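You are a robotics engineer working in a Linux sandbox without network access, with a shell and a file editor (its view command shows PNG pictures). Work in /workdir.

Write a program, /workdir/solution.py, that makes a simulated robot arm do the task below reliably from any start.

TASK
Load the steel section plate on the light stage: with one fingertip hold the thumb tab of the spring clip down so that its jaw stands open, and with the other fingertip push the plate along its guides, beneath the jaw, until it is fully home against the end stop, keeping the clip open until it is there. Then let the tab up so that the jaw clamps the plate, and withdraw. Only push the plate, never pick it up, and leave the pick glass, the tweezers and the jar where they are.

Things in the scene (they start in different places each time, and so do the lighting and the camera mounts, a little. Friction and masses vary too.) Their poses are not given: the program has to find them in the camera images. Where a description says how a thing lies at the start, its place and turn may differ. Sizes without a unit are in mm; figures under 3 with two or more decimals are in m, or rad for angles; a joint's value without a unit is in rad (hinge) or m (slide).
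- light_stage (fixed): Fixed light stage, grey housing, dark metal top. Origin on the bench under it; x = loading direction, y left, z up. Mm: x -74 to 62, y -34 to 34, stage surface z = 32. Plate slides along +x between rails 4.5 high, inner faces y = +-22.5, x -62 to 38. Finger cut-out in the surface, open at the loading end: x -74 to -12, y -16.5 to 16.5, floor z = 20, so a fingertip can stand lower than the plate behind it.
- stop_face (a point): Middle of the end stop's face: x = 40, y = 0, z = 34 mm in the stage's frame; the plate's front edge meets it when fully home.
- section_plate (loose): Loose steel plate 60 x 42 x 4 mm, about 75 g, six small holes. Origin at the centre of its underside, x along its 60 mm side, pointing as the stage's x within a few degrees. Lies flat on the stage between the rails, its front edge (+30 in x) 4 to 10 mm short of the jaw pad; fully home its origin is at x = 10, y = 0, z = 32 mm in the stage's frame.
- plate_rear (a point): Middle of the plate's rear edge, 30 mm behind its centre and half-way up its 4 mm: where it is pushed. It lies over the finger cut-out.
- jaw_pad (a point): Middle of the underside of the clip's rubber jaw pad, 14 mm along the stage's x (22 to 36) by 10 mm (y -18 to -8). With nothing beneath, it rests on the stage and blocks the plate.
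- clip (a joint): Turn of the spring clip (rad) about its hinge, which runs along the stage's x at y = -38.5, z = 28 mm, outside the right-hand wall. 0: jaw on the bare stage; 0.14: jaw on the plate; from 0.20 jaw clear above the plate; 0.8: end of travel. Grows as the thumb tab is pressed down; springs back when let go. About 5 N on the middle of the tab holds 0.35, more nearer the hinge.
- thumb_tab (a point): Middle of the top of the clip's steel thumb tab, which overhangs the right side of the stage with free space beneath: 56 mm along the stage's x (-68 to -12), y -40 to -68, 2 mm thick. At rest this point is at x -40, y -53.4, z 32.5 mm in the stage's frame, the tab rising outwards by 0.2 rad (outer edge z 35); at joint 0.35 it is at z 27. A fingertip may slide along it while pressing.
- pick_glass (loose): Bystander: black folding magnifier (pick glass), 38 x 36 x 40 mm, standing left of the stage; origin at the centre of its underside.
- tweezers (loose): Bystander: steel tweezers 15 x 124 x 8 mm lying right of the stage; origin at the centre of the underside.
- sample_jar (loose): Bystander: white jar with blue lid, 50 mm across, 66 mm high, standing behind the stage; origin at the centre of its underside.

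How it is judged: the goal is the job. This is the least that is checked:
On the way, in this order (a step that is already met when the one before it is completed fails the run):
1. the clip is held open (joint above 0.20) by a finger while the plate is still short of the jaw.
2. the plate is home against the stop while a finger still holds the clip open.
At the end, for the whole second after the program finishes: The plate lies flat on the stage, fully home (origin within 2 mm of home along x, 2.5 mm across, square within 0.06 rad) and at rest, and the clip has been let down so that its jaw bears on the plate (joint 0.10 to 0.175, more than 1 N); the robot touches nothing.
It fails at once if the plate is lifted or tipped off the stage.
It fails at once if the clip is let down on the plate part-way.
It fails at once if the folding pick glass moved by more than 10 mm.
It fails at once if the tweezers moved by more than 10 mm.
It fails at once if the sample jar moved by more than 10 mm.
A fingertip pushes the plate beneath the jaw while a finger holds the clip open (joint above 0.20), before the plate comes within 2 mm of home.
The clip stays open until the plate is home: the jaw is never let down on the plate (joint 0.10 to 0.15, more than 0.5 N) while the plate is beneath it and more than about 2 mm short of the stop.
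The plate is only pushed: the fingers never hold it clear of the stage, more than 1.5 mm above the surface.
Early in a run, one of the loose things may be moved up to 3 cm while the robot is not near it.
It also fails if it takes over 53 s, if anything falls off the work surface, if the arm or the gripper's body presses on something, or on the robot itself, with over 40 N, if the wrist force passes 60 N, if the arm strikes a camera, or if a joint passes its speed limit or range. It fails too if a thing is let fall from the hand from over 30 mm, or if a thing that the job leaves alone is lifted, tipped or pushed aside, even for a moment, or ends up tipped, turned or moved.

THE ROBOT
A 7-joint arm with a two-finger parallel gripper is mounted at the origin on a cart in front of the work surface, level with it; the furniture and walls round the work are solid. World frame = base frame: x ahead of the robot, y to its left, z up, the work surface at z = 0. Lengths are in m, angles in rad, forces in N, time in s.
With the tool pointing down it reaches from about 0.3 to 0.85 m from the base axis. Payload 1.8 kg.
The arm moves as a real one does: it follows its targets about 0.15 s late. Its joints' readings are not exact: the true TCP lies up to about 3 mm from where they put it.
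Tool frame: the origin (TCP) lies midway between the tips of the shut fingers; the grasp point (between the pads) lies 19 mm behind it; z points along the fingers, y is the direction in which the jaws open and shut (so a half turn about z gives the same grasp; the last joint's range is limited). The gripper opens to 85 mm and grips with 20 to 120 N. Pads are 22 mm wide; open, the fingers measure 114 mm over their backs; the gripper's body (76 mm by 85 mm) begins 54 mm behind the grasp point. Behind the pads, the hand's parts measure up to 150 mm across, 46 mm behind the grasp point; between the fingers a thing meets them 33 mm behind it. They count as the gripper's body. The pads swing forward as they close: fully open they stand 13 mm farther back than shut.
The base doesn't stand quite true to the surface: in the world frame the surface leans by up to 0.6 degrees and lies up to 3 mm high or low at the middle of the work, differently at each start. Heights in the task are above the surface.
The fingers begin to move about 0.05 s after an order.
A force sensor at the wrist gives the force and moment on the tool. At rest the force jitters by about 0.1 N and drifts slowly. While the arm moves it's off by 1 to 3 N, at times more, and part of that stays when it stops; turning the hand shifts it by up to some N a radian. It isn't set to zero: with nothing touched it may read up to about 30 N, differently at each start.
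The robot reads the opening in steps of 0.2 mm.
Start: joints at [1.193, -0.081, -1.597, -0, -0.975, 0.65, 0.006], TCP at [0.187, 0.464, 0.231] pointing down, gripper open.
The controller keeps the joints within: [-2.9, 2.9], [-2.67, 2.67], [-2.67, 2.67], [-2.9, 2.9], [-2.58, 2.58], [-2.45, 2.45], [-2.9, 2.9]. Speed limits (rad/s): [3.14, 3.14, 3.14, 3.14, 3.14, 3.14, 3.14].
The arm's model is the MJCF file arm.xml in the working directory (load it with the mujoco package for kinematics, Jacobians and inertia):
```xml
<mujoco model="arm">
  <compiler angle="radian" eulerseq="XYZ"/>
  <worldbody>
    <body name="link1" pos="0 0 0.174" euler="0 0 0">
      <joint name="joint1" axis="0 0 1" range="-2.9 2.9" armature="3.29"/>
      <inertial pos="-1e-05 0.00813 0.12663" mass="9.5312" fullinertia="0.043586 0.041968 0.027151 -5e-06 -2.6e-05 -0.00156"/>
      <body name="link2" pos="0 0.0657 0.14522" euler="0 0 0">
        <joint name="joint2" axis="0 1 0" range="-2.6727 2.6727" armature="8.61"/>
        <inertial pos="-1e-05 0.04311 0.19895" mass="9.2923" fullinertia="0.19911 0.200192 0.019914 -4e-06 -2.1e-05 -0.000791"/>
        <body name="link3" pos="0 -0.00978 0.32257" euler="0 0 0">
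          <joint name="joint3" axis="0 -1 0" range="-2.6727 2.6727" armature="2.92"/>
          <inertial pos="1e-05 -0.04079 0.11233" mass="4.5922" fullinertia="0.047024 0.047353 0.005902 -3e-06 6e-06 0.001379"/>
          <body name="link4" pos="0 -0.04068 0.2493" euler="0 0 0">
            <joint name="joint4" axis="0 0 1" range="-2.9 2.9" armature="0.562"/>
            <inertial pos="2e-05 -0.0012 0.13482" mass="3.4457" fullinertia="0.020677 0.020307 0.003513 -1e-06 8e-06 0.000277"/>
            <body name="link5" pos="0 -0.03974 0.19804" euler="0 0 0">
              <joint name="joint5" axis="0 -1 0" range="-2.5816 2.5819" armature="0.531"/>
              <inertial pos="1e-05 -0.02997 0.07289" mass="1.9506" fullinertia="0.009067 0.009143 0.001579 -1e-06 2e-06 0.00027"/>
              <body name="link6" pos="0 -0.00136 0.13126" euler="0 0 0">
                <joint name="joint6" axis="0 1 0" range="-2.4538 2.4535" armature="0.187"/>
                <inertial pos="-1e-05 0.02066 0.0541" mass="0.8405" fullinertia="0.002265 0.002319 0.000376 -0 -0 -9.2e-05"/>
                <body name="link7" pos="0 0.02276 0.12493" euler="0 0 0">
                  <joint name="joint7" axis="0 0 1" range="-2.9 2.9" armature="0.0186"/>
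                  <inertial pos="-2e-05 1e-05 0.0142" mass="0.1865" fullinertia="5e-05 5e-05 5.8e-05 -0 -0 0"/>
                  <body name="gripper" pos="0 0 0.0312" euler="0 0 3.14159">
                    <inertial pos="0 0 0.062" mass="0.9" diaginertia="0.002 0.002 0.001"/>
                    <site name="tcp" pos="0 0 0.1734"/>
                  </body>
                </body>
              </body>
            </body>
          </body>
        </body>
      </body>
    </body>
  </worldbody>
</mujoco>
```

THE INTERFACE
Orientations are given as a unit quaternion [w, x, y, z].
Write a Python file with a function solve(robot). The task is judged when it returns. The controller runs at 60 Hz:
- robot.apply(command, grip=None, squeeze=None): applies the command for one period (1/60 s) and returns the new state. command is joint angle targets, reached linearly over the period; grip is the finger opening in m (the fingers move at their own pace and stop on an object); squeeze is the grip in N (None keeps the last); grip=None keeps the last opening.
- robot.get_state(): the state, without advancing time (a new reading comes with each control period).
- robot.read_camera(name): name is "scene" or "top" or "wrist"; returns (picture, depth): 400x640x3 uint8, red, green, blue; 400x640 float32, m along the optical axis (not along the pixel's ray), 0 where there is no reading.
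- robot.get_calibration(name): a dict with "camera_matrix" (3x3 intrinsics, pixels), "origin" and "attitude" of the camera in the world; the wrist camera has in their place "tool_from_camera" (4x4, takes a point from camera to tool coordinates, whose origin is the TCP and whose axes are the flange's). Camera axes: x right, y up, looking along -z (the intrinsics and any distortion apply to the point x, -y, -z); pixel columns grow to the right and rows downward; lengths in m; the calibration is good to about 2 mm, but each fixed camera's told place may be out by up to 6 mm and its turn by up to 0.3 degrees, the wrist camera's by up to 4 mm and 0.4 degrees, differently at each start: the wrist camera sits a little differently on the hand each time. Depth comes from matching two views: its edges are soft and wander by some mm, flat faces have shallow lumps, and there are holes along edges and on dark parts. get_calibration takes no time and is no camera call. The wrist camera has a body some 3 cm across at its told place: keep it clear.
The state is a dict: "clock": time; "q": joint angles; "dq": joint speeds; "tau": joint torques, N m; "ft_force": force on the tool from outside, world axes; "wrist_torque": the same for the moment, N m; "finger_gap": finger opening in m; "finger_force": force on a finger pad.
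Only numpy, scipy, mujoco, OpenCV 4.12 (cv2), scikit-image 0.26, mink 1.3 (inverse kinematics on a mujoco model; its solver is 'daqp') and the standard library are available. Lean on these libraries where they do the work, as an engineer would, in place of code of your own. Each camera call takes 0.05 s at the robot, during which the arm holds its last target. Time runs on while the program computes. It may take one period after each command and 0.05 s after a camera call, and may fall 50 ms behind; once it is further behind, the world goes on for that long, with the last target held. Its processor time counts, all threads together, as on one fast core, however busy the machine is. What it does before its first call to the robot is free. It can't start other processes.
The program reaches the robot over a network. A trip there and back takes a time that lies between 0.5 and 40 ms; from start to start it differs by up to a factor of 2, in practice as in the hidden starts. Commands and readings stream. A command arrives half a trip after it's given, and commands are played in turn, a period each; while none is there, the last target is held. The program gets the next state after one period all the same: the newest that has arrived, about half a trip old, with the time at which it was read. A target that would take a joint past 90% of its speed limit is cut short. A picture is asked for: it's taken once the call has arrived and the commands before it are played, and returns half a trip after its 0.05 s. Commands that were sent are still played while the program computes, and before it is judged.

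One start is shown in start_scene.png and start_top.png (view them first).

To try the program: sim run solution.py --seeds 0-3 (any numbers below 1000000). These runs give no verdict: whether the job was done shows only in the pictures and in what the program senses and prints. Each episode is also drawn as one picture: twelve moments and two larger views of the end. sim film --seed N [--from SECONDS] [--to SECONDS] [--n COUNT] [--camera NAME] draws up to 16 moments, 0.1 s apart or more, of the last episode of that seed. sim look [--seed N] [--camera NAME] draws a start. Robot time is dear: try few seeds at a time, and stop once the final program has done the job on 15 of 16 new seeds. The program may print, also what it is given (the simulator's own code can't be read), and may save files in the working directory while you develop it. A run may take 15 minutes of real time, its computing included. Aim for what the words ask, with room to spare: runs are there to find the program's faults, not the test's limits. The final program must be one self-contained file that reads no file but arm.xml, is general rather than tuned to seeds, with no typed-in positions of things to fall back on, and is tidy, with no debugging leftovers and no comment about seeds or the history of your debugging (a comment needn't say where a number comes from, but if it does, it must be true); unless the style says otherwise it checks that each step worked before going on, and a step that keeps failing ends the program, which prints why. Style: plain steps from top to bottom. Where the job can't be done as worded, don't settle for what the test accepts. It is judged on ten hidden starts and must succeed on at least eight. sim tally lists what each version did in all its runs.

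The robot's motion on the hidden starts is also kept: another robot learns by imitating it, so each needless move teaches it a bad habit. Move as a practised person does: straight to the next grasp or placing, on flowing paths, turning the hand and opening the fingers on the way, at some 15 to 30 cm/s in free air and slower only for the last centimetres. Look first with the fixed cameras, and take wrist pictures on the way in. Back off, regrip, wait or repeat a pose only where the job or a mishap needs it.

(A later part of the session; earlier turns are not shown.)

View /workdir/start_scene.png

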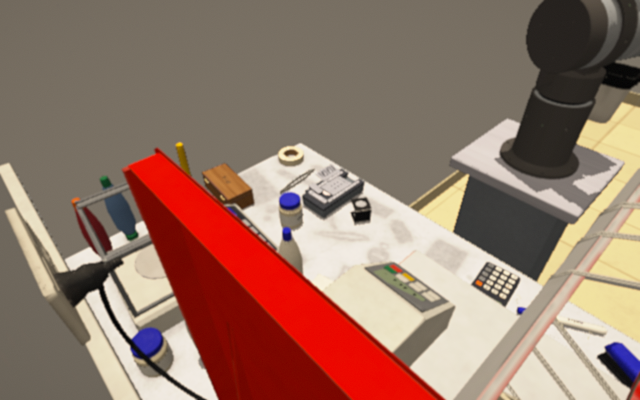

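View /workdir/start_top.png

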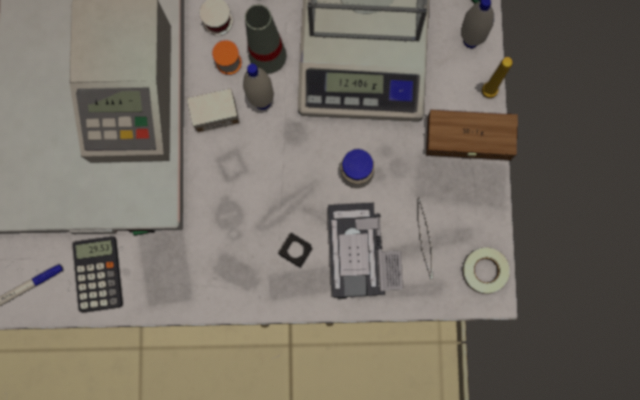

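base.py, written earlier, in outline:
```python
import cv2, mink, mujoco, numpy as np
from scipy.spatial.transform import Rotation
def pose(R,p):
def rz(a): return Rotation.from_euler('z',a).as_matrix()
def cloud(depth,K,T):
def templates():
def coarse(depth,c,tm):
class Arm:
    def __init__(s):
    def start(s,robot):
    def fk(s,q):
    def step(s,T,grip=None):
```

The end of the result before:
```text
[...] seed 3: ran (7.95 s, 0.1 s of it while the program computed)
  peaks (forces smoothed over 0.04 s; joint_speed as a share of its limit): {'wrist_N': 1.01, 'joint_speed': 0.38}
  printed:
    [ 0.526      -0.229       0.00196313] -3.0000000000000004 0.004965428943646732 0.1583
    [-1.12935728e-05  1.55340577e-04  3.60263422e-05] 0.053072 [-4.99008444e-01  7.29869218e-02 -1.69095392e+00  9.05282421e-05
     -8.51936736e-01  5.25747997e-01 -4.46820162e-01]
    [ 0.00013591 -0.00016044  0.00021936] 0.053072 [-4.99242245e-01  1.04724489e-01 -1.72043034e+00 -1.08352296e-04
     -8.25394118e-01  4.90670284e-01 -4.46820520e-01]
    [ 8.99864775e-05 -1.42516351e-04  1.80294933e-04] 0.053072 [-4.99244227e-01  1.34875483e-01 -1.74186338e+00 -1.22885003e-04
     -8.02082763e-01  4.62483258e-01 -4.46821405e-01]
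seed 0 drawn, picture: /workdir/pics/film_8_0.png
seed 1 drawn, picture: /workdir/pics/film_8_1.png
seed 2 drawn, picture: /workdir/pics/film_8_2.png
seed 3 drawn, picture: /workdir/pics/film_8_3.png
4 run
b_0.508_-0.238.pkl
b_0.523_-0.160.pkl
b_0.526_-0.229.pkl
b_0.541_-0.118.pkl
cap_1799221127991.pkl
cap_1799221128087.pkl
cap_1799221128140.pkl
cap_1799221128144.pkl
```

```bash
cd /workdir; cat > v3.py <<'E'
import pickle,glob
from base import *
rows=[]
for f in sorted(glob.glob('data/b_*.pkl')):
    d=pickle.load(open(f,'rb'))
    r=[]
    for (im,dp),st,T in d['w'][1:]: r.append(im[...,::-1])
    rows.append(np.hstack(r))
cv2.imwrite('pics/v.png',np.vstack(rows))
(im,dp),st,T=d['w'][2]
K=d['c']['camera_matrix'];C=T@d['c']['tool_from_camera']
z=np.full(dp.shape,-1.);z[dp>0]=cloud(dp,K,C)[:,2]
zc=cv2.applyColorMap(np.clip((z-.01)/.04*255,0,255).astype(np.uint8),cv2.COLORMAP_JET);zc[dp==0]=0
cv2.imwrite('pics/v2.png',cv2.resize(np.vstack([im[...,::-1],zc]),None,fx=2,fy=2,interpolation=cv2.INTER_CUBIC))
E
python v3.py
```

View /workdir/pics/v.png

View /workdir/pics/v2.png

View /workdir/pics/film_8_0.png

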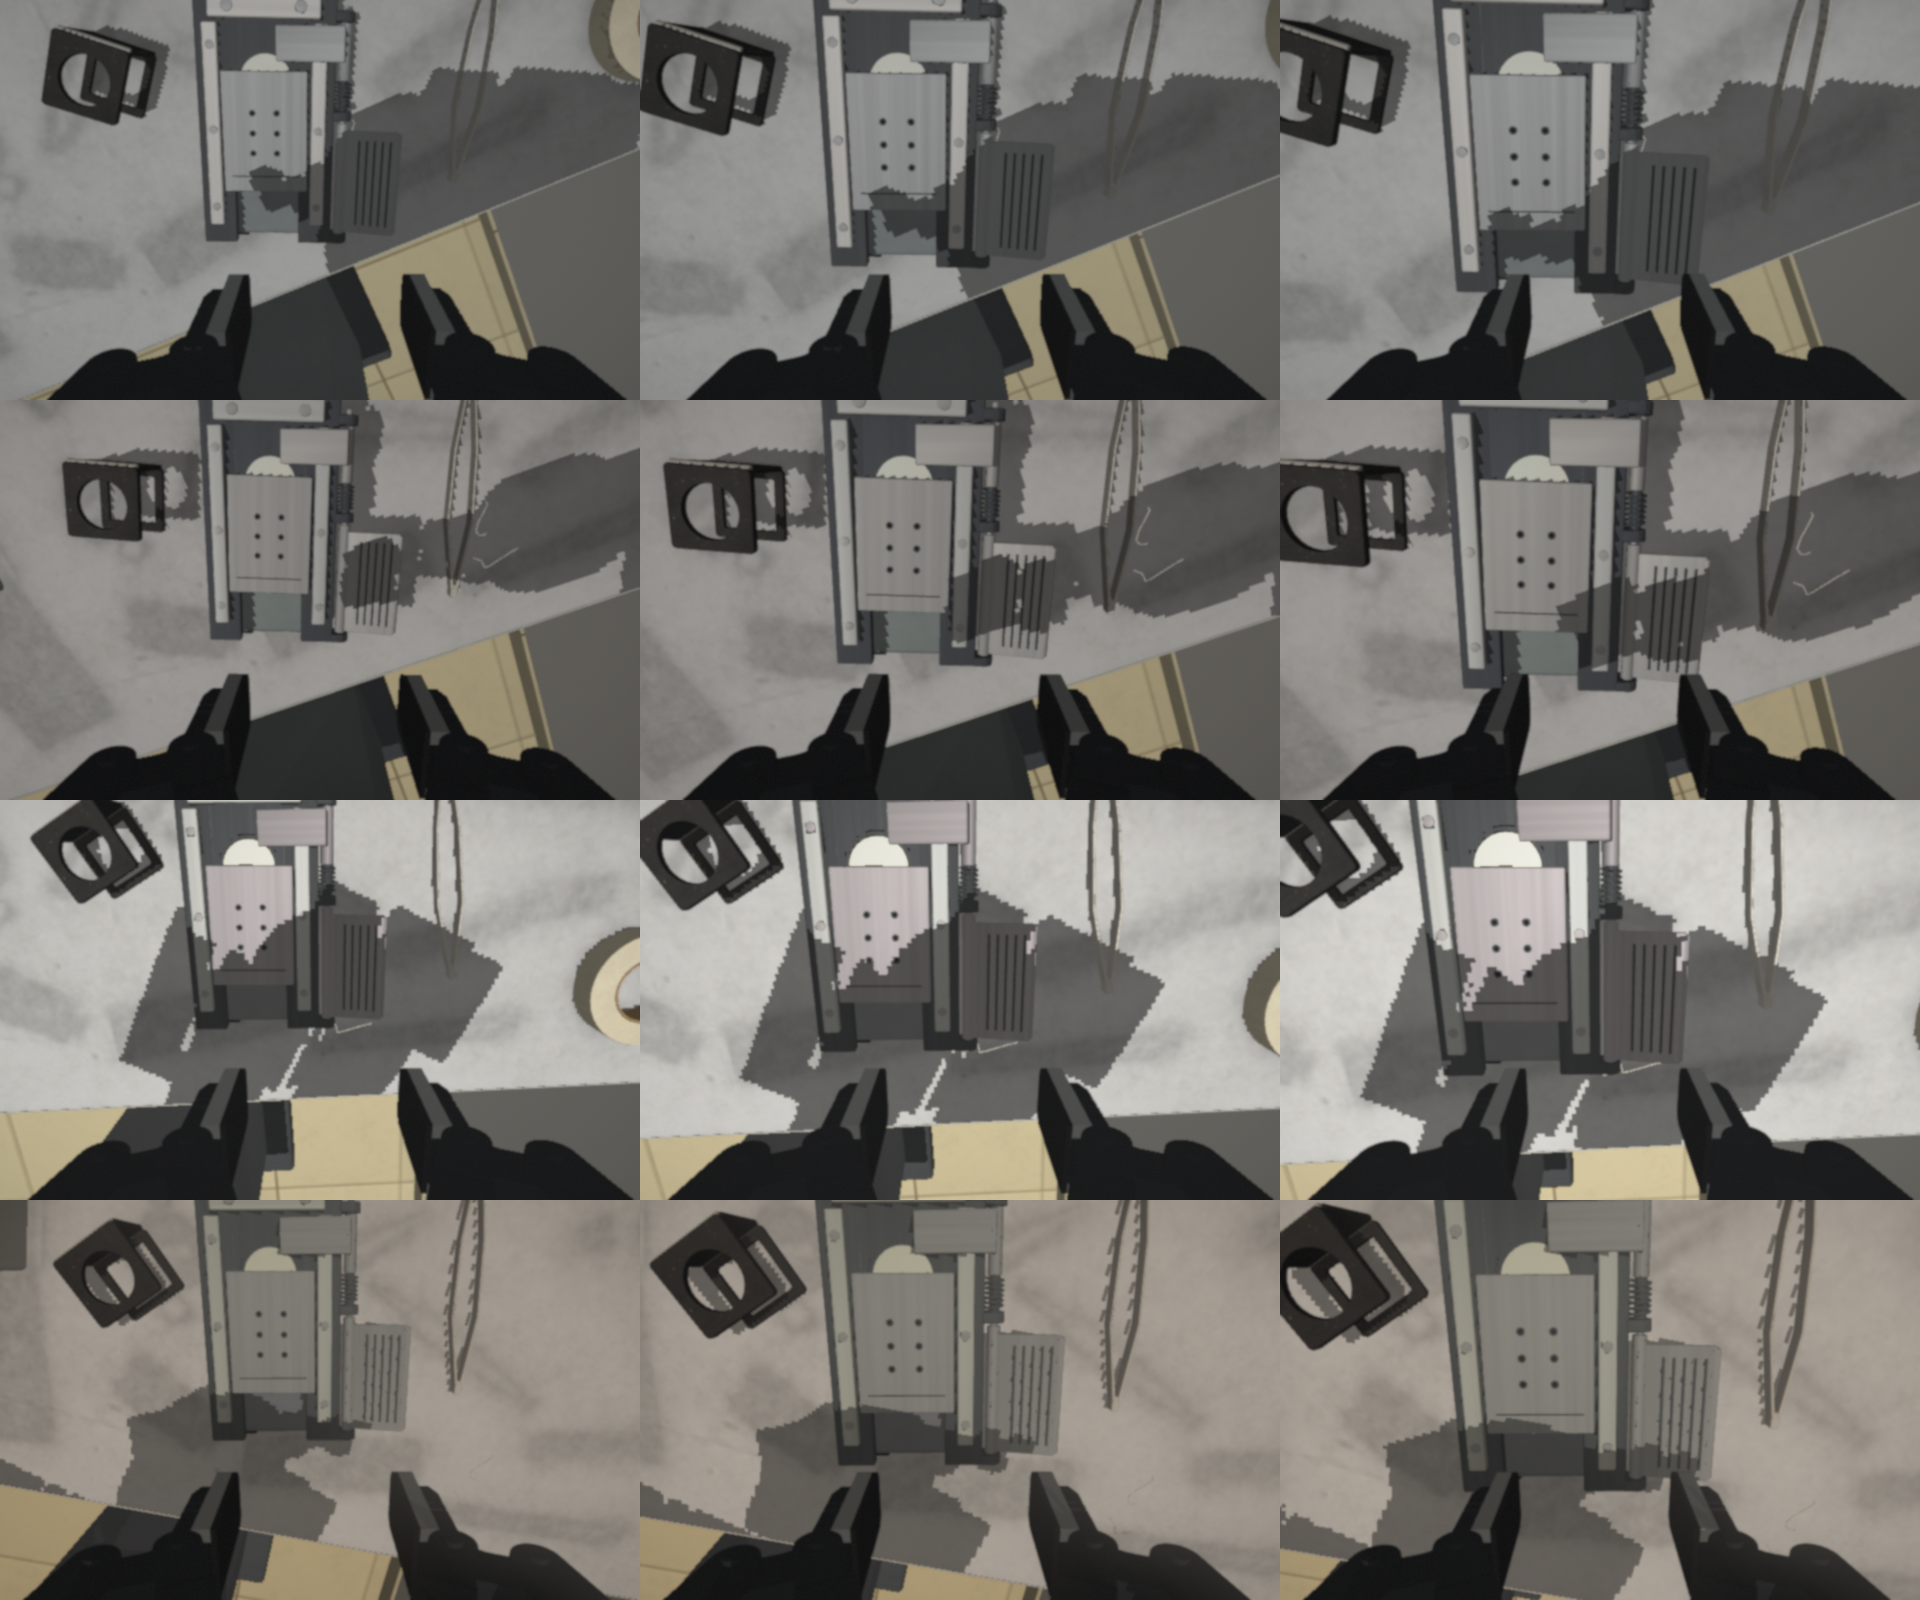

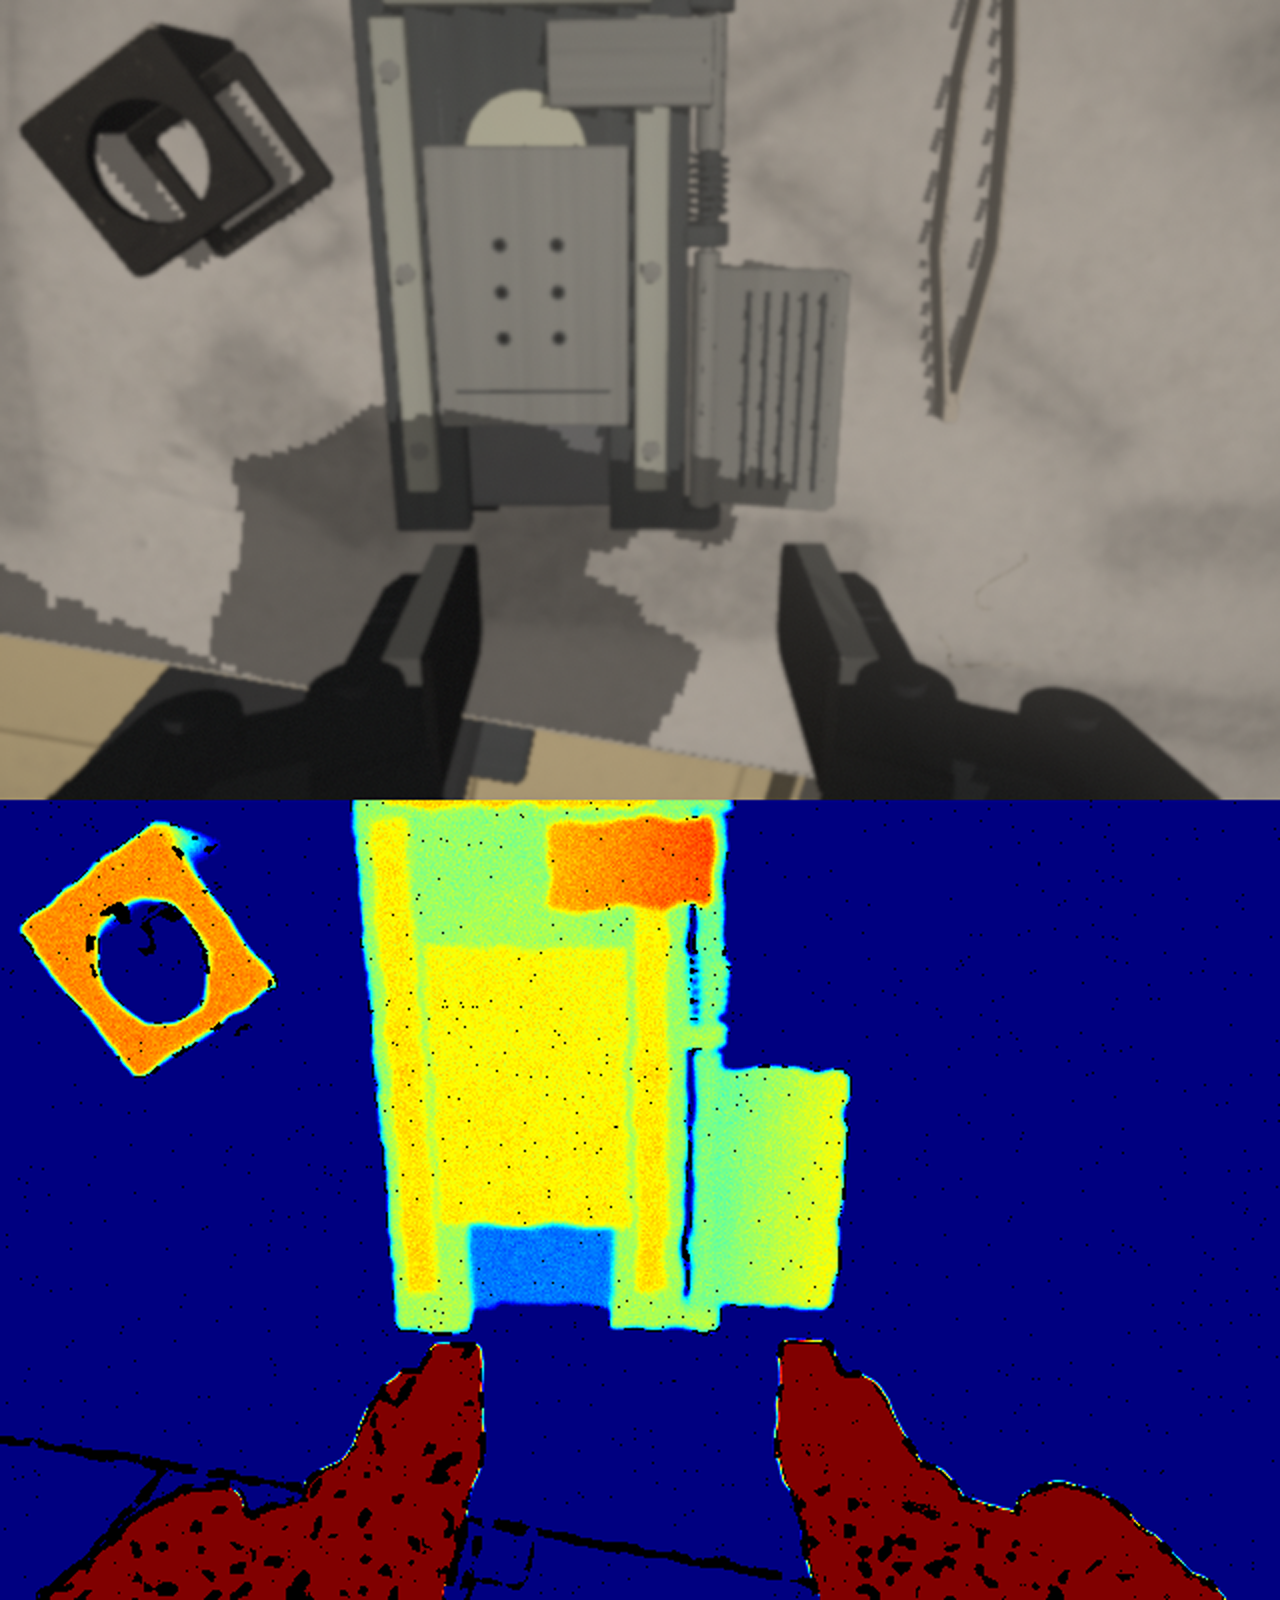

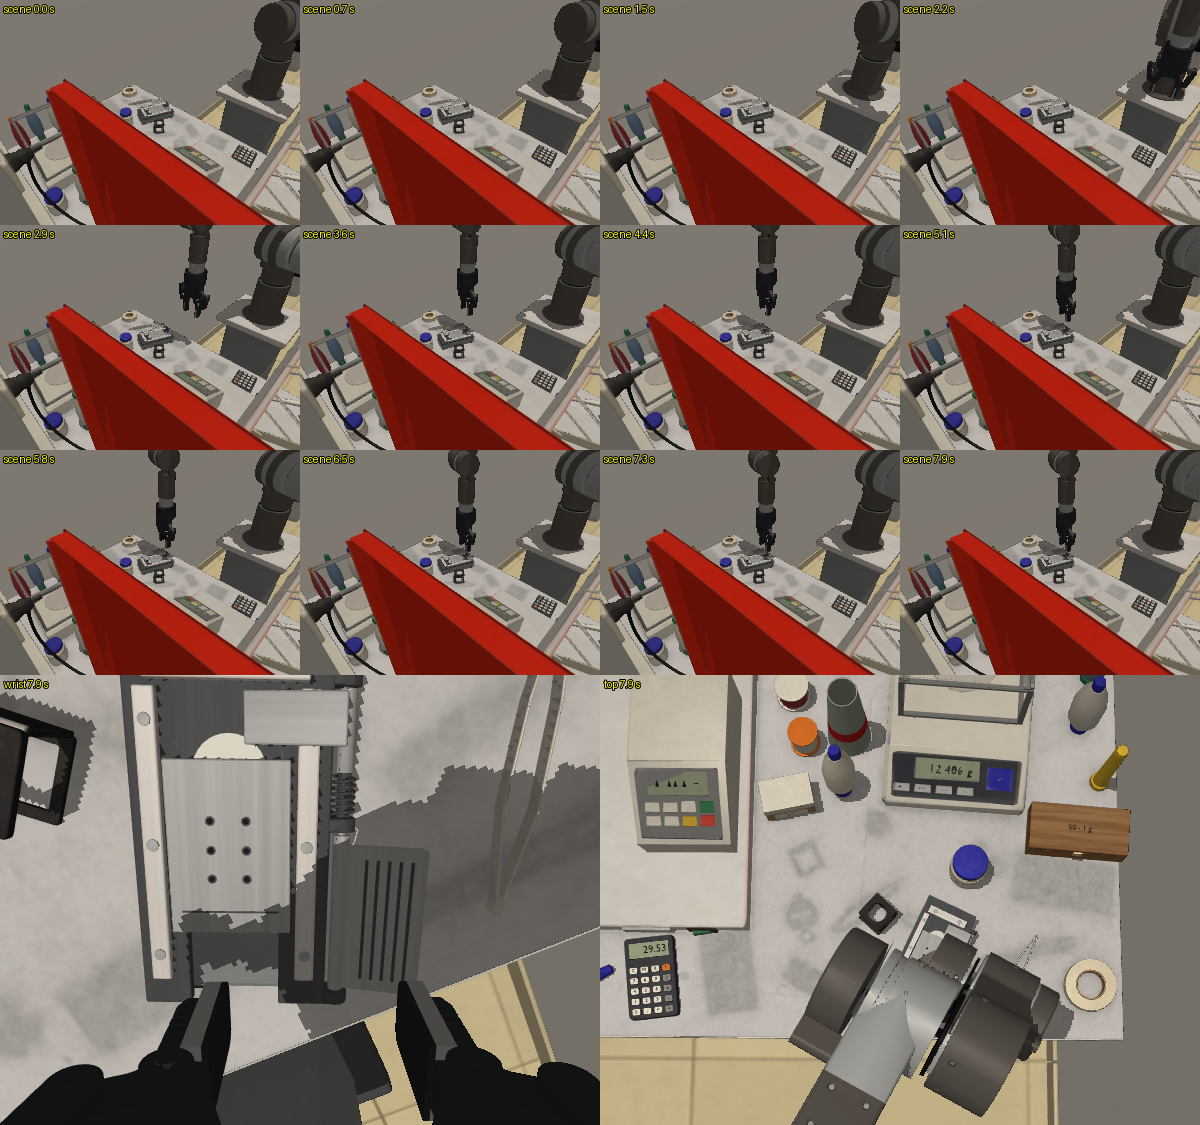

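```bash
cd /workdir; cat > v4.py <<'E'
import pickle,glob
from base import *
np.set_printoptions(precision=2,suppress=True,linewidth=170)
rows=[];fr=[]
for f in sorted(glob.glob('data/b_*.pkl')):
    d=pickle.load(open(f,'rb'));K=d['c']['camera_matrix'];TC=d['c']['tool_from_camera']
    for k in (0,1,2,3):
        (im,dp),st,T=d['w'][k]
        P=cloud(dp,K,TC)*1e3
        F=P[(P[:,2]<5)&(P[:,2]>-40)]
        g=st['finger_gap']*500
        out=[]
        for s in(1,-1):
            A=F[(abs(F[:,1]*s-g-4)<10)]
            front=A[(A[:,0]>np.percentile(A[:,0],90)-3)&(A[:,2]>-30)]
            xf=np.median(front[:,0]); mid=front[(front[:,2]<-18)]
            yc=np.median(mid[:,1]); c=front[abs(front[:,1]-yc)<2]
            out+=[xf,yc,np.percentile(mid[:,1],95)-np.percentile(mid[:,1],5),np.percentile(c[:,2],98)]
        print(f,k,np.array(out))
        if k==2:
            I=np.zeros((500,1000,3),np.uint8)
            for (x,y,z) in F:
                i,j=int((z+40)*10),int(500+y*10)
                if 0<=j<1000: cv2.circle(I,(j,i),2,[int(v) for v in cv2.applyColorMap(np.uint8([[np.clip((x+15)*8,0,255)]]),cv2.COLORMAP_JET)[0,0]],-1)
            cv2.line(I,(0,400),(1000,400),(255,255,255));cv2.line(I,(500,0),(500,500),(255,255,255))
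            fr.append(I)
            Q=cloud(dp,K,np.linalg.inv(d['S'])@T@TC)*1e3
            H=np.zeros((800,750,3),np.uint8);col=cv2.applyColorMap(np.uint8(np.clip((Q[:,2]-10)/40*255,0,255))[:,None],cv2.COLORMAP_JET)[:,0]
            i=((60-Q[:,0])*5).astype(int);j=((60-Q[:,1])*5).astype(int);m=(i>=0)&(i<797)&(j>=0)&(j<747)&(Q[:,2]<55)
            for a in range(3):
                for b in range(3): H[i[m]+a,j[m]+b]=col[m]
            H[::50]=H[::50]//2+100;H[:,::50]=H[:,::50]//2+100
            rows.append(H)
cv2.imwrite('pics/v.png',np.vstack([np.hstack(rows[:2]),np.hstack(rows[2:])]))
cv2.imwrite('pics/v2.png',np.vstack([np.hstack(fr[:2]),np.hstack(fr[2:])]))
E
python v4.py
```

View /workdir/pics/v.png

View /workdir/pics/v2.png

```text
data/b_0.508_-0.238.pkl 0 [  8.68  46.79   6.92 -16.71   8.53 -43.85   6.84 -17.38]
data/b_0.508_-0.238.pkl 1 [  8.63  30.67   7.48  -9.06   8.45 -28.24   7.3   -8.42]
data/b_0.508_-0.238.pkl 2 [  8.61  30.98   7.43  -9.91   8.63 -28.16   7.23  -7.88]
data/b_0.508_-0.238.pkl 3 [  8.61  30.81   7.37  -7.58   8.44 -28.22   7.3   -7.17]
data/b_0.523_-0.160.pkl 0 [  7.43  46.2    7.68 -14.66   7.91 -44.22   7.16 -14.89]
data/b_0.523_-0.160.pkl 1 [  7.66  30.28   7.79  -7.75   7.99 -28.83   7.07  -7.51]
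data/b_0.523_-0.160.pkl 2 [  7.57  29.79   7.18  -6.83   7.96 -28.78   7.15  -7.36]
data/b_0.523_-0.160.pkl 3 [  7.56  30.22   7.26  -6.26   8.01 -29.14   7.4   -7.31]
data/b_0.526_-0.229.pkl 0 [ 10.69  45.49   7.71 -16.91  10.77 -45.05   7.63 -16.34]
data/b_0.526_-0.229.pkl 1 [ 10.89  30.24   7.5   -7.53  10.8  -29.17   7.28  -9.68]
data/b_0.526_-0.229.pkl 2 [ 10.83  29.77   7.64  -8.31  10.74 -29.87   7.53  -8.6 ]
data/b_0.526_-0.229.pkl 3 [ 10.84  29.72   7.51  -8.24  10.88 -29.36   7.4   -9.69]
data/b_0.541_-0.118.pkl 0 [  9.15  42.33   7.23 -16.37   9.17 -47.66   7.24 -15.93]
data/b_0.541_-0.118.pkl 1 [  9.37  26.66   7.22  -7.     9.37 -32.56   7.62  -8.7 ]
data/b_0.541_-0.118.pkl 2 [  9.35  26.76   7.58  -7.12   9.12 -31.96   7.72  -9.44]
data/b_0.541_-0.118.pkl 3 [  9.38  26.61   7.43  -7.46   9.27 -32.07   7.47  -8.02]
```

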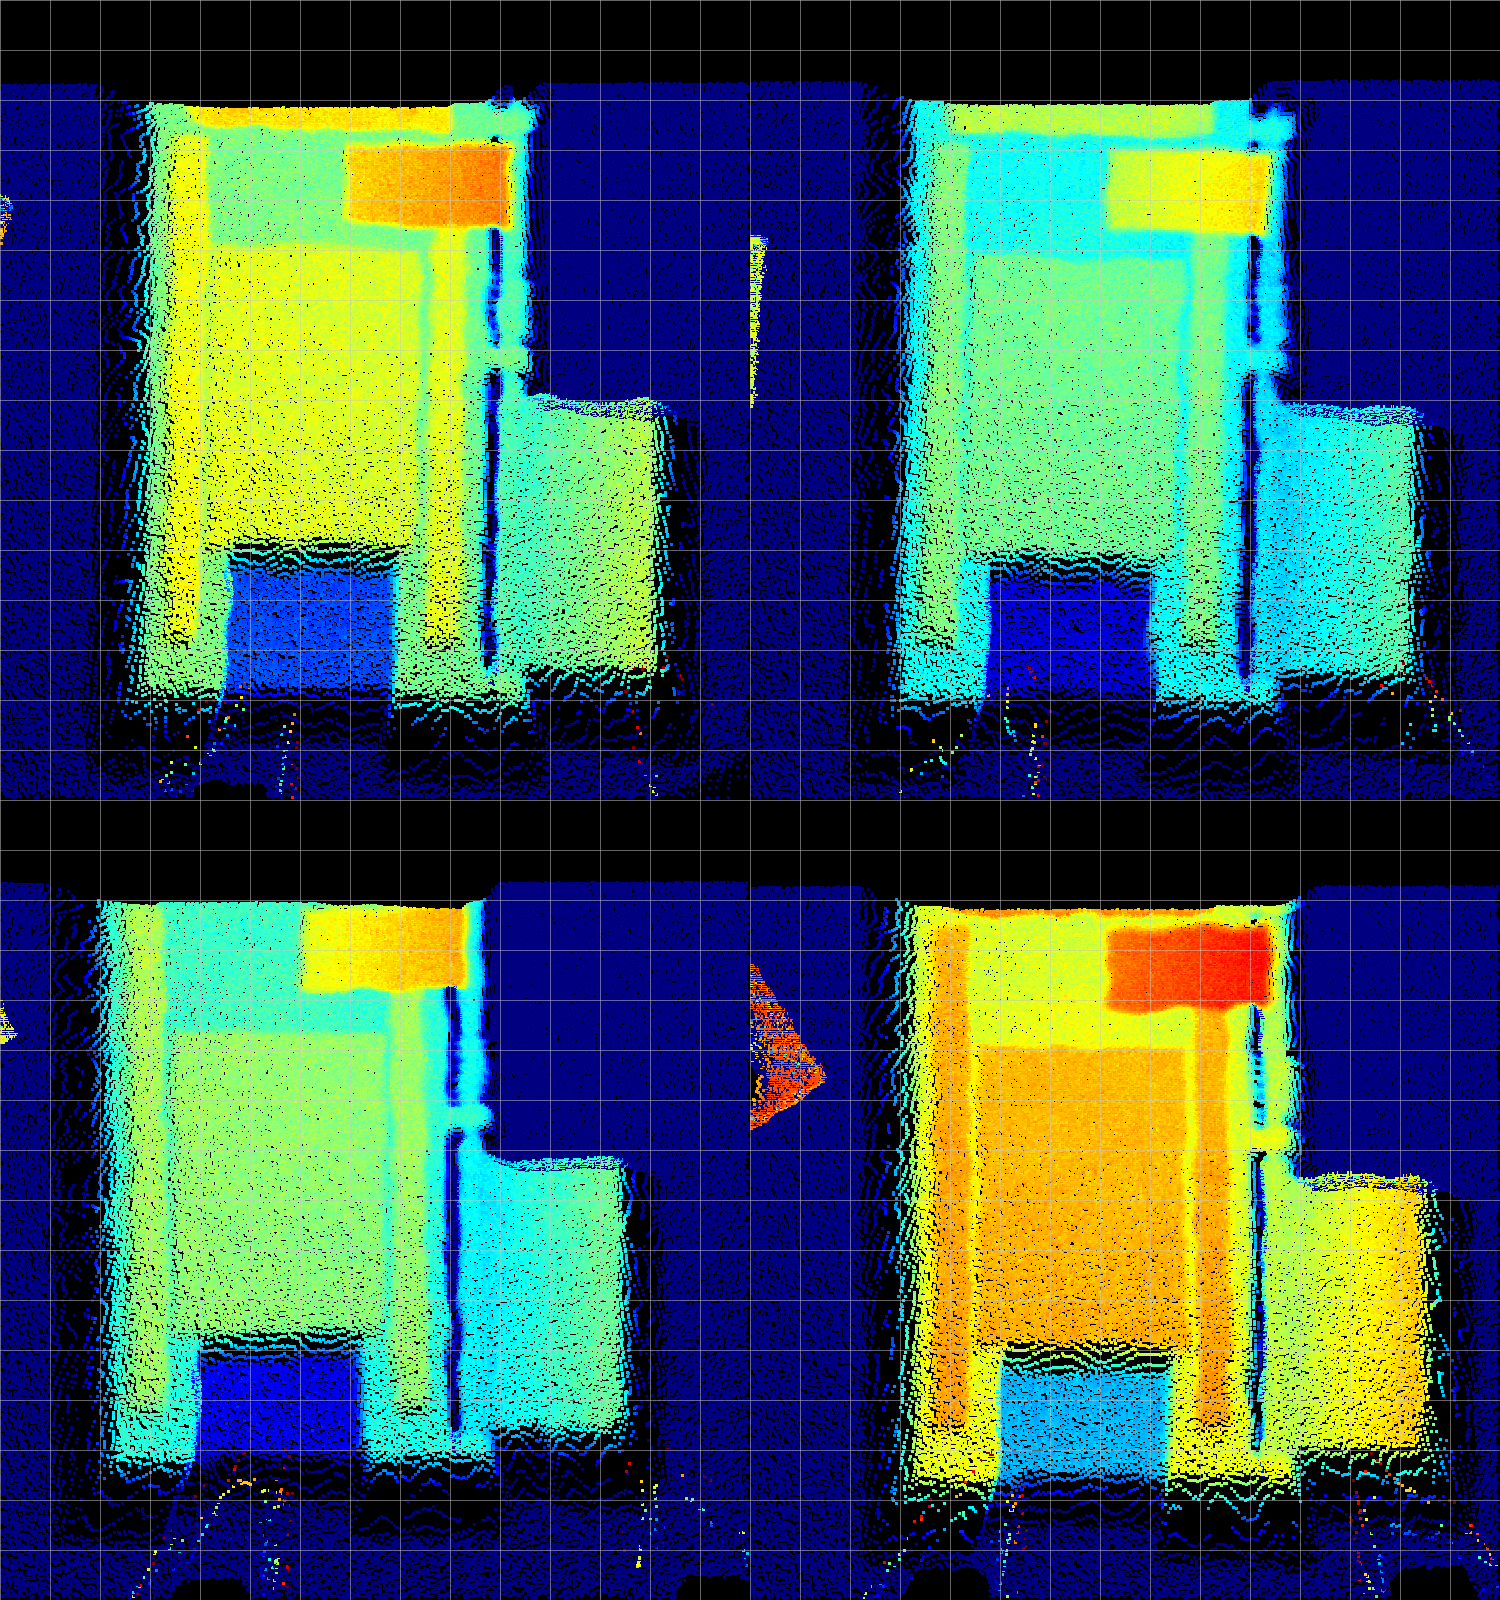

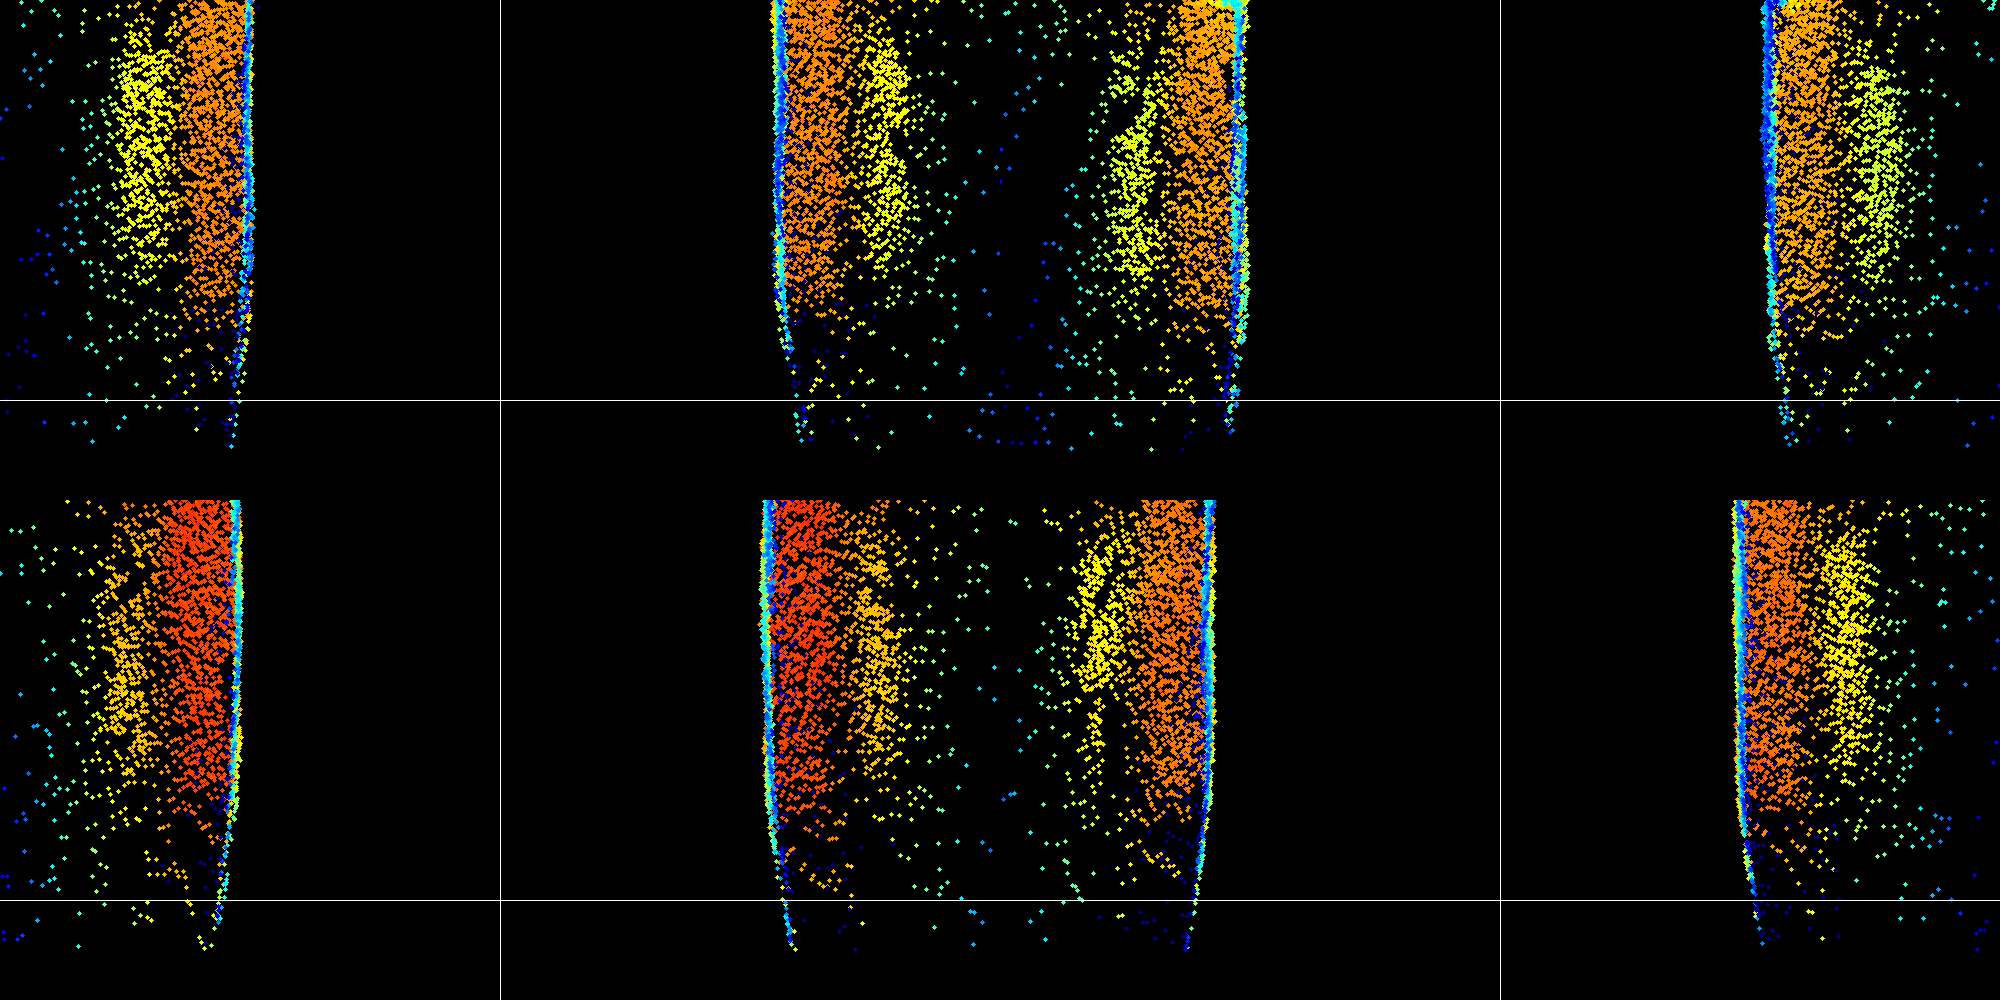

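```bash
cd /workdir; cat > v5.py <<'E'
import pickle,glob,time
from base import *
from scipy.special import expit
from scipy.optimize import least_squares
np.set_printoptions(precision=2,suppress=True,linewidth=170)
a=Arm()
d=pickle.load(open(sorted(glob.glob('data/b_*.pkl'))[0],'rb'))
for T,q,st in d['log'][195:330:3]: print('%.3f'%st['clock'],T[:3,3]*1e3,a.fk(st['q'])[:3,3]*1e3,st['ft_force'],st['wrist_torque'])
print([round(st['finger_gap']*1e3,1) for T,q,st in d['log'][:60:3]])
# finger tips
for f in sorted(glob.glob('data/b_*.pkl')):
    d=pickle.load(open(f,'rb'));K=d['c']['camera_matrix'];TC=d['c']['tool_from_camera']
    for k in (0,1,2,3):
        (im,dp),st,T=d['w'][k]
        P=cloud(dp,K,TC)*1e3;g=st['finger_gap']*500
        F=P[(P[:,2]<-20)&(P[:,2]>-35)]
        out=[]
        gray=np.log(im.astype(np.float32)+10)
        for s in(1,-1):
            A=F[(abs(F[:,1]*s-g-4)<10)]
            yi=np.median(A[(A[:,0]<2)&(A[:,0]>-8)&(A[:,1]*s<g+5),1])
            xf=np.median(A[(abs((A[:,1]-yi)*s-3.5)<2)&(A[:,0]>4),0])
            zs=np.arange(-24,6,.1);ys=yi+s*np.linspace(2,5,7)
            G=np.stack(np.broadcast_arrays(xf,ys[None],zs[:,None]),-1)/1e3
            C=(G-TC[:3,3])@TC[:3,:3];u=(K[0,2]+K[0,0]*C[...,0]/-C[...,2]).astype('f');v=(K[1,2]-K[1,1]*C[...,1]/-C[...,2]).astype('f')
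            pr=cv2.remap(gray,u,v,cv2.INTER_CUBIC).mean(1);gr=np.linalg.norm(pr[10:]-pr[:-10],axis=1)
            dd=cv2.remap(dp,u,v,cv2.INTER_NEAREST);far=(dd>-C[...,2]+.012).mean(1)
            out+=[xf,yi-s*g,zs[5+gr.argmax()],gr.max(),zs[np.argmax(far>.5)]]
        print(k,np.array(out))
E
python v5.py
```

```text
3.483 [ 438.48 -238.31  114.66] [ 434.29 -229.65  115.36] [  8.65  10.41 -21.99] [ 0.16 -0.17 -0.  ]
3.533 [ 438.82 -239.26  114.51] [ 435.67 -232.51  115.01] [  8.89  10.28 -22.44] [ 0.16 -0.17  0.01]
3.583 [ 439.03 -239.82  114.41] [ 436.71 -234.72  114.7 ] [  8.62   9.96 -22.  ] [ 0.17 -0.15  0.  ]
3.633 [ 439.13 -240.1   114.37] [ 437.52 -236.38  114.49] [  8.37   9.83 -22.59] [ 0.16 -0.16  0.  ]
3.683 [ 439.16 -240.18  114.36] [ 438.1  -237.62  114.37] [  8.61  10.28 -22.01] [ 0.19 -0.16 -0.  ]
3.733 [ 439.16 -240.19  114.35] [ 438.44 -238.59  114.34] [  8.58  10.21 -22.2 ] [ 0.17 -0.16  0.  ]
3.783 [ 439.16 -240.19  114.35] [ 438.71 -239.14  114.36] [  8.51   9.92 -21.95] [ 0.17 -0.15  0.01]
3.833 [ 439.16 -240.19  114.35] [ 438.9 -239.4  114.4] [  8.52  10.04 -21.89] [ 0.18 -0.15  0.  ]
3.883 [ 439.16 -240.19  114.35] [ 439.   -239.56  114.43] [  8.55  10.1  -21.98] [ 0.19 -0.16  0.  ]
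3.933 [ 439.16 -240.19  114.35] [ 439.07 -239.69  114.46] [  8.32  10.27 -22.23] [ 0.18 -0.15  0.01]
3.983 [ 439.16 -240.19  114.35] [ 439.12 -239.78  114.47] [  8.42  10.25 -21.86] [ 0.18 -0.15 -0.  ]
4.033 [ 439.16 -240.19  114.35] [ 439.14 -239.86  114.46] [  8.26  10.41 -21.76] [ 0.19 -0.14 -0.  ]
4.083 [ 439.16 -240.19  114.35] [ 439.15 -239.92  114.44] [  8.34  10.29 -21.94] [ 0.17 -0.14 -0.  ]
4.133 [ 439.16 -240.19  114.35] [ 439.15 -239.97  114.42] [  8.51  10.1  -21.81] [ 0.18 -0.16  0.  ]
4.183 [ 439.16 -240.19  114.35] [ 439.15 -240.02  114.4 ] [  8.41  10.3  -22.  ] [ 0.2  -0.15 -0.  ]
4.300 [ 439.16 -240.19  114.35] [ 439.15 -240.1   114.37] [  8.51  10.38 -21.86] [ 0.19 -0.15 -0.  ]
4.350 [ 439.16 -240.19  114.01] [ 439.15 -240.12  114.37] [  8.48  10.26 -21.91] [ 0.18 -0.16  0.01]
4.400 [ 439.16 -240.19  112.74] [ 439.15 -240.14  114.36] [  8.33  10.4  -21.9 ] [ 0.19 -0.14  0.01]
4.450 [ 439.16 -240.19  110.31] [ 439.19 -240.17  114.32] [  8.46  10.46 -22.  ] [ 0.19 -0.15  0.  ]
4.500 [ 439.16 -240.19  106.77] [ 439.35 -240.27  114.15] [  8.53  10.33 -21.78] [ 0.18 -0.16  0.  ]
4.550 [ 439.16 -240.19  102.45] [ 439.67 -240.45  113.65] [  8.58  10.54 -21.69] [ 0.19 -0.16 -0.01]
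4.600 [ 439.16 -240.19   97.8 ] [ 440.41 -240.86  112.63] [  8.18  10.7  -21.51] [ 0.21 -0.1  -0.  ]
4.650 [ 439.16 -240.19   93.31] [ 442.17 -241.87  110.68] [  9.16   9.94 -21.22] [ 0.16 -0.17 -0.  ]
4.700 [ 439.16 -240.19   89.47] [ 442.73 -242.18  106.88] [  8.9    9.61 -20.75] [ 0.16 -0.19 -0.  ]
4.750 [ 439.16 -240.19   86.65] [ 441.6  -241.54  101.46] [  8.55   9.49 -21.46] [ 0.18 -0.15  0.  ]
4.800 [ 439.16 -240.19   85.  ] [ 440.   -240.69   95.84] [  8.19  10.16 -22.61] [ 0.19 -0.14  0.  ]
4.850 [ 439.16 -240.19   84.4 ] [ 438.99 -240.16   91.15] [  8.45   9.8  -22.7 ] [ 0.17 -0.14 -0.  ]
4.900 [ 439.16 -240.19   84.35] [ 438.61 -239.96   87.82] [  8.61  10.16 -22.44] [ 0.18 -0.14  0.  ]
4.950 [ 439.16 -240.19   84.35] [ 438.58 -239.95   85.87] [  8.57  10.38 -22.52] [ 0.19 -0.14 -0.  ]
5.000 [ 439.16 -240.19   84.35] [ 438.79 -240.07   85.06] [  8.39  10.15 -22.21] [ 0.18 -0.15 -0.01]
5.050 [ 439.16 -240.19   84.35] [ 439.16 -240.27   84.95] [  8.42  10.11 -21.98] [ 0.17 -0.15 -0.01]
5.100 [ 439.16 -240.19   84.35] [ 439.5  -240.46   85.04] [  8.38  10.11 -21.9 ] [ 0.19 -0.15 -0.01]
5.150 [ 439.16 -240.19   84.35] [ 439.64 -240.53   85.01] [  8.36  10.05 -21.91] [ 0.16 -0.15 -0.01]
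5.200 [ 439.16 -240.19   84.35] [ 439.51 -240.47   84.87] [  8.27   9.98 -22.01] [ 0.18 -0.15  0.  ]
5.250 [ 439.16 -240.19   84.35] [ 439.39 -240.4    84.73] [  8.29   9.79 -21.81] [ 0.18 -0.14  0.  ]
5.300 [ 439.16 -240.19   84.35] [ 439.35 -240.37   84.66] [  8.56  10.17 -21.9 ] [ 0.17 -0.15 -0.  ]
5.350 [ 439.16 -240.19   84.35] [ 439.32 -240.36   84.61] [  8.55  10.29 -21.56] [ 0.18 -0.15 -0.01]
5.467 [ 439.16 -240.19   84.35] [ 439.24 -240.32   84.51] [  8.45  10.15 -21.77] [ 0.18 -0.15 -0.  ]
5.517 [ 439.16 -240.19   84.07] [ 439.22 -240.31   84.49] [  8.37   9.98 -21.7 ] [ 0.17 -0.16 -0.01]
5.567 [ 439.16 -240.19   83.01] [ 439.21 -240.3    84.47] [  8.43   9.98 -21.78] [ 0.18 -0.16  0.  ]
5.617 [ 439.16 -240.19   80.98] [ 439.22 -240.31   84.43] [  8.38  10.15 -21.64] [ 0.18 -0.15 -0.01]
5.667 [ 439.16 -240.19   78.04] [ 439.33 -240.38   84.21] [  8.5   10.18 -21.29] [ 0.19 -0.14  0.  ]
5.717 [ 439.16 -240.19   74.44] [ 439.81 -240.62   83.34] [  8.92   9.87 -21.39] [ 0.18 -0.18  0.01]
5.767 [ 439.16 -240.19   70.56] [ 439.96 -240.73   81.49] [  8.71  10.06 -21.39] [ 0.19 -0.15  0.  ]
5.817 [ 439.16 -240.19   66.82] [ 439.82 -240.63   78.64] [  8.66  10.11 -21.33] [ 0.18 -0.14  0.  ]
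[85.4, 85.4, 79.8, 73.2, 66.3, 59.1, 53.5, 53.1, 53.1, 53.1, 53.1, 53.1, 53.1, 53.1, 53.1, 53.1, 53.1, 53.1, 53.1, 53.1]
0 [  8.9    1.33 -17.4    0.73 -14.6    8.85   1.32 -18.5    0.57 -15.9 ]
1 [  9.     1.4   -8.6    0.66 -10.3    8.53   1.54  -8.4    0.71  -5.3 ]
2 [ 8.77  1.44 -8.3   0.65 -8.8   8.72  1.3  -8.8   0.64 -5.7 ]
3 [ 8.78  1.4  -8.1   0.09 -8.1   8.58  1.52 -8.5   0.4  -8.4 ]
0 [  7.74   0.5  -15.9    0.72 -17.1    8.15   0.52 -16.1    0.67 -17.3 ]
1 [ 7.9   0.56 -7.7   0.82 -9.3   8.21  0.52 -7.1   0.8  -7.7 ]
2 [ 7.9   0.48 -7.1   0.83 -8.1   8.21  0.49 -7.1   0.81 -7.7 ]
3 [ 7.96  0.33 -7.2   0.64 -6.5   8.36  0.78 -6.6   0.28 -8.  ]
0 [ 10.97   0.29 -18.4    0.81 -19.2   10.98   0.15 -18.5    0.79 -19.2 ]
1 [11.05  0.18 -8.8   0.77 -5.8  10.91  0.05 -8.    0.22 -7.1 ]
2 [11.12  0.1  -8.3   0.13 -6.   10.85  0.34 -8.4   0.19 -9.2 ]
3 [ 11.03   0.1   -8.1    0.14  -9.6   11.06   0.17  -2.8    0.22 -10.4 ]
0 [  9.46  -2.46 -17.2    0.67 -14.3    9.51  -2.5  -18.     0.79 -19.1 ]
1 [ 9.6  -2.62 -8.3   0.49 -8.9   9.49 -2.59 -8.1   0.33 -8.7 ]
2 [ 9.61 -2.48 -8.3   0.5  -7.5   9.39 -2.76 -2.5   0.53 -9.3 ]
3 [ 9.53 -2.63  5.4   0.14 -8.1   9.5  -2.57 -8.1   0.18 -8.8 ]
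```

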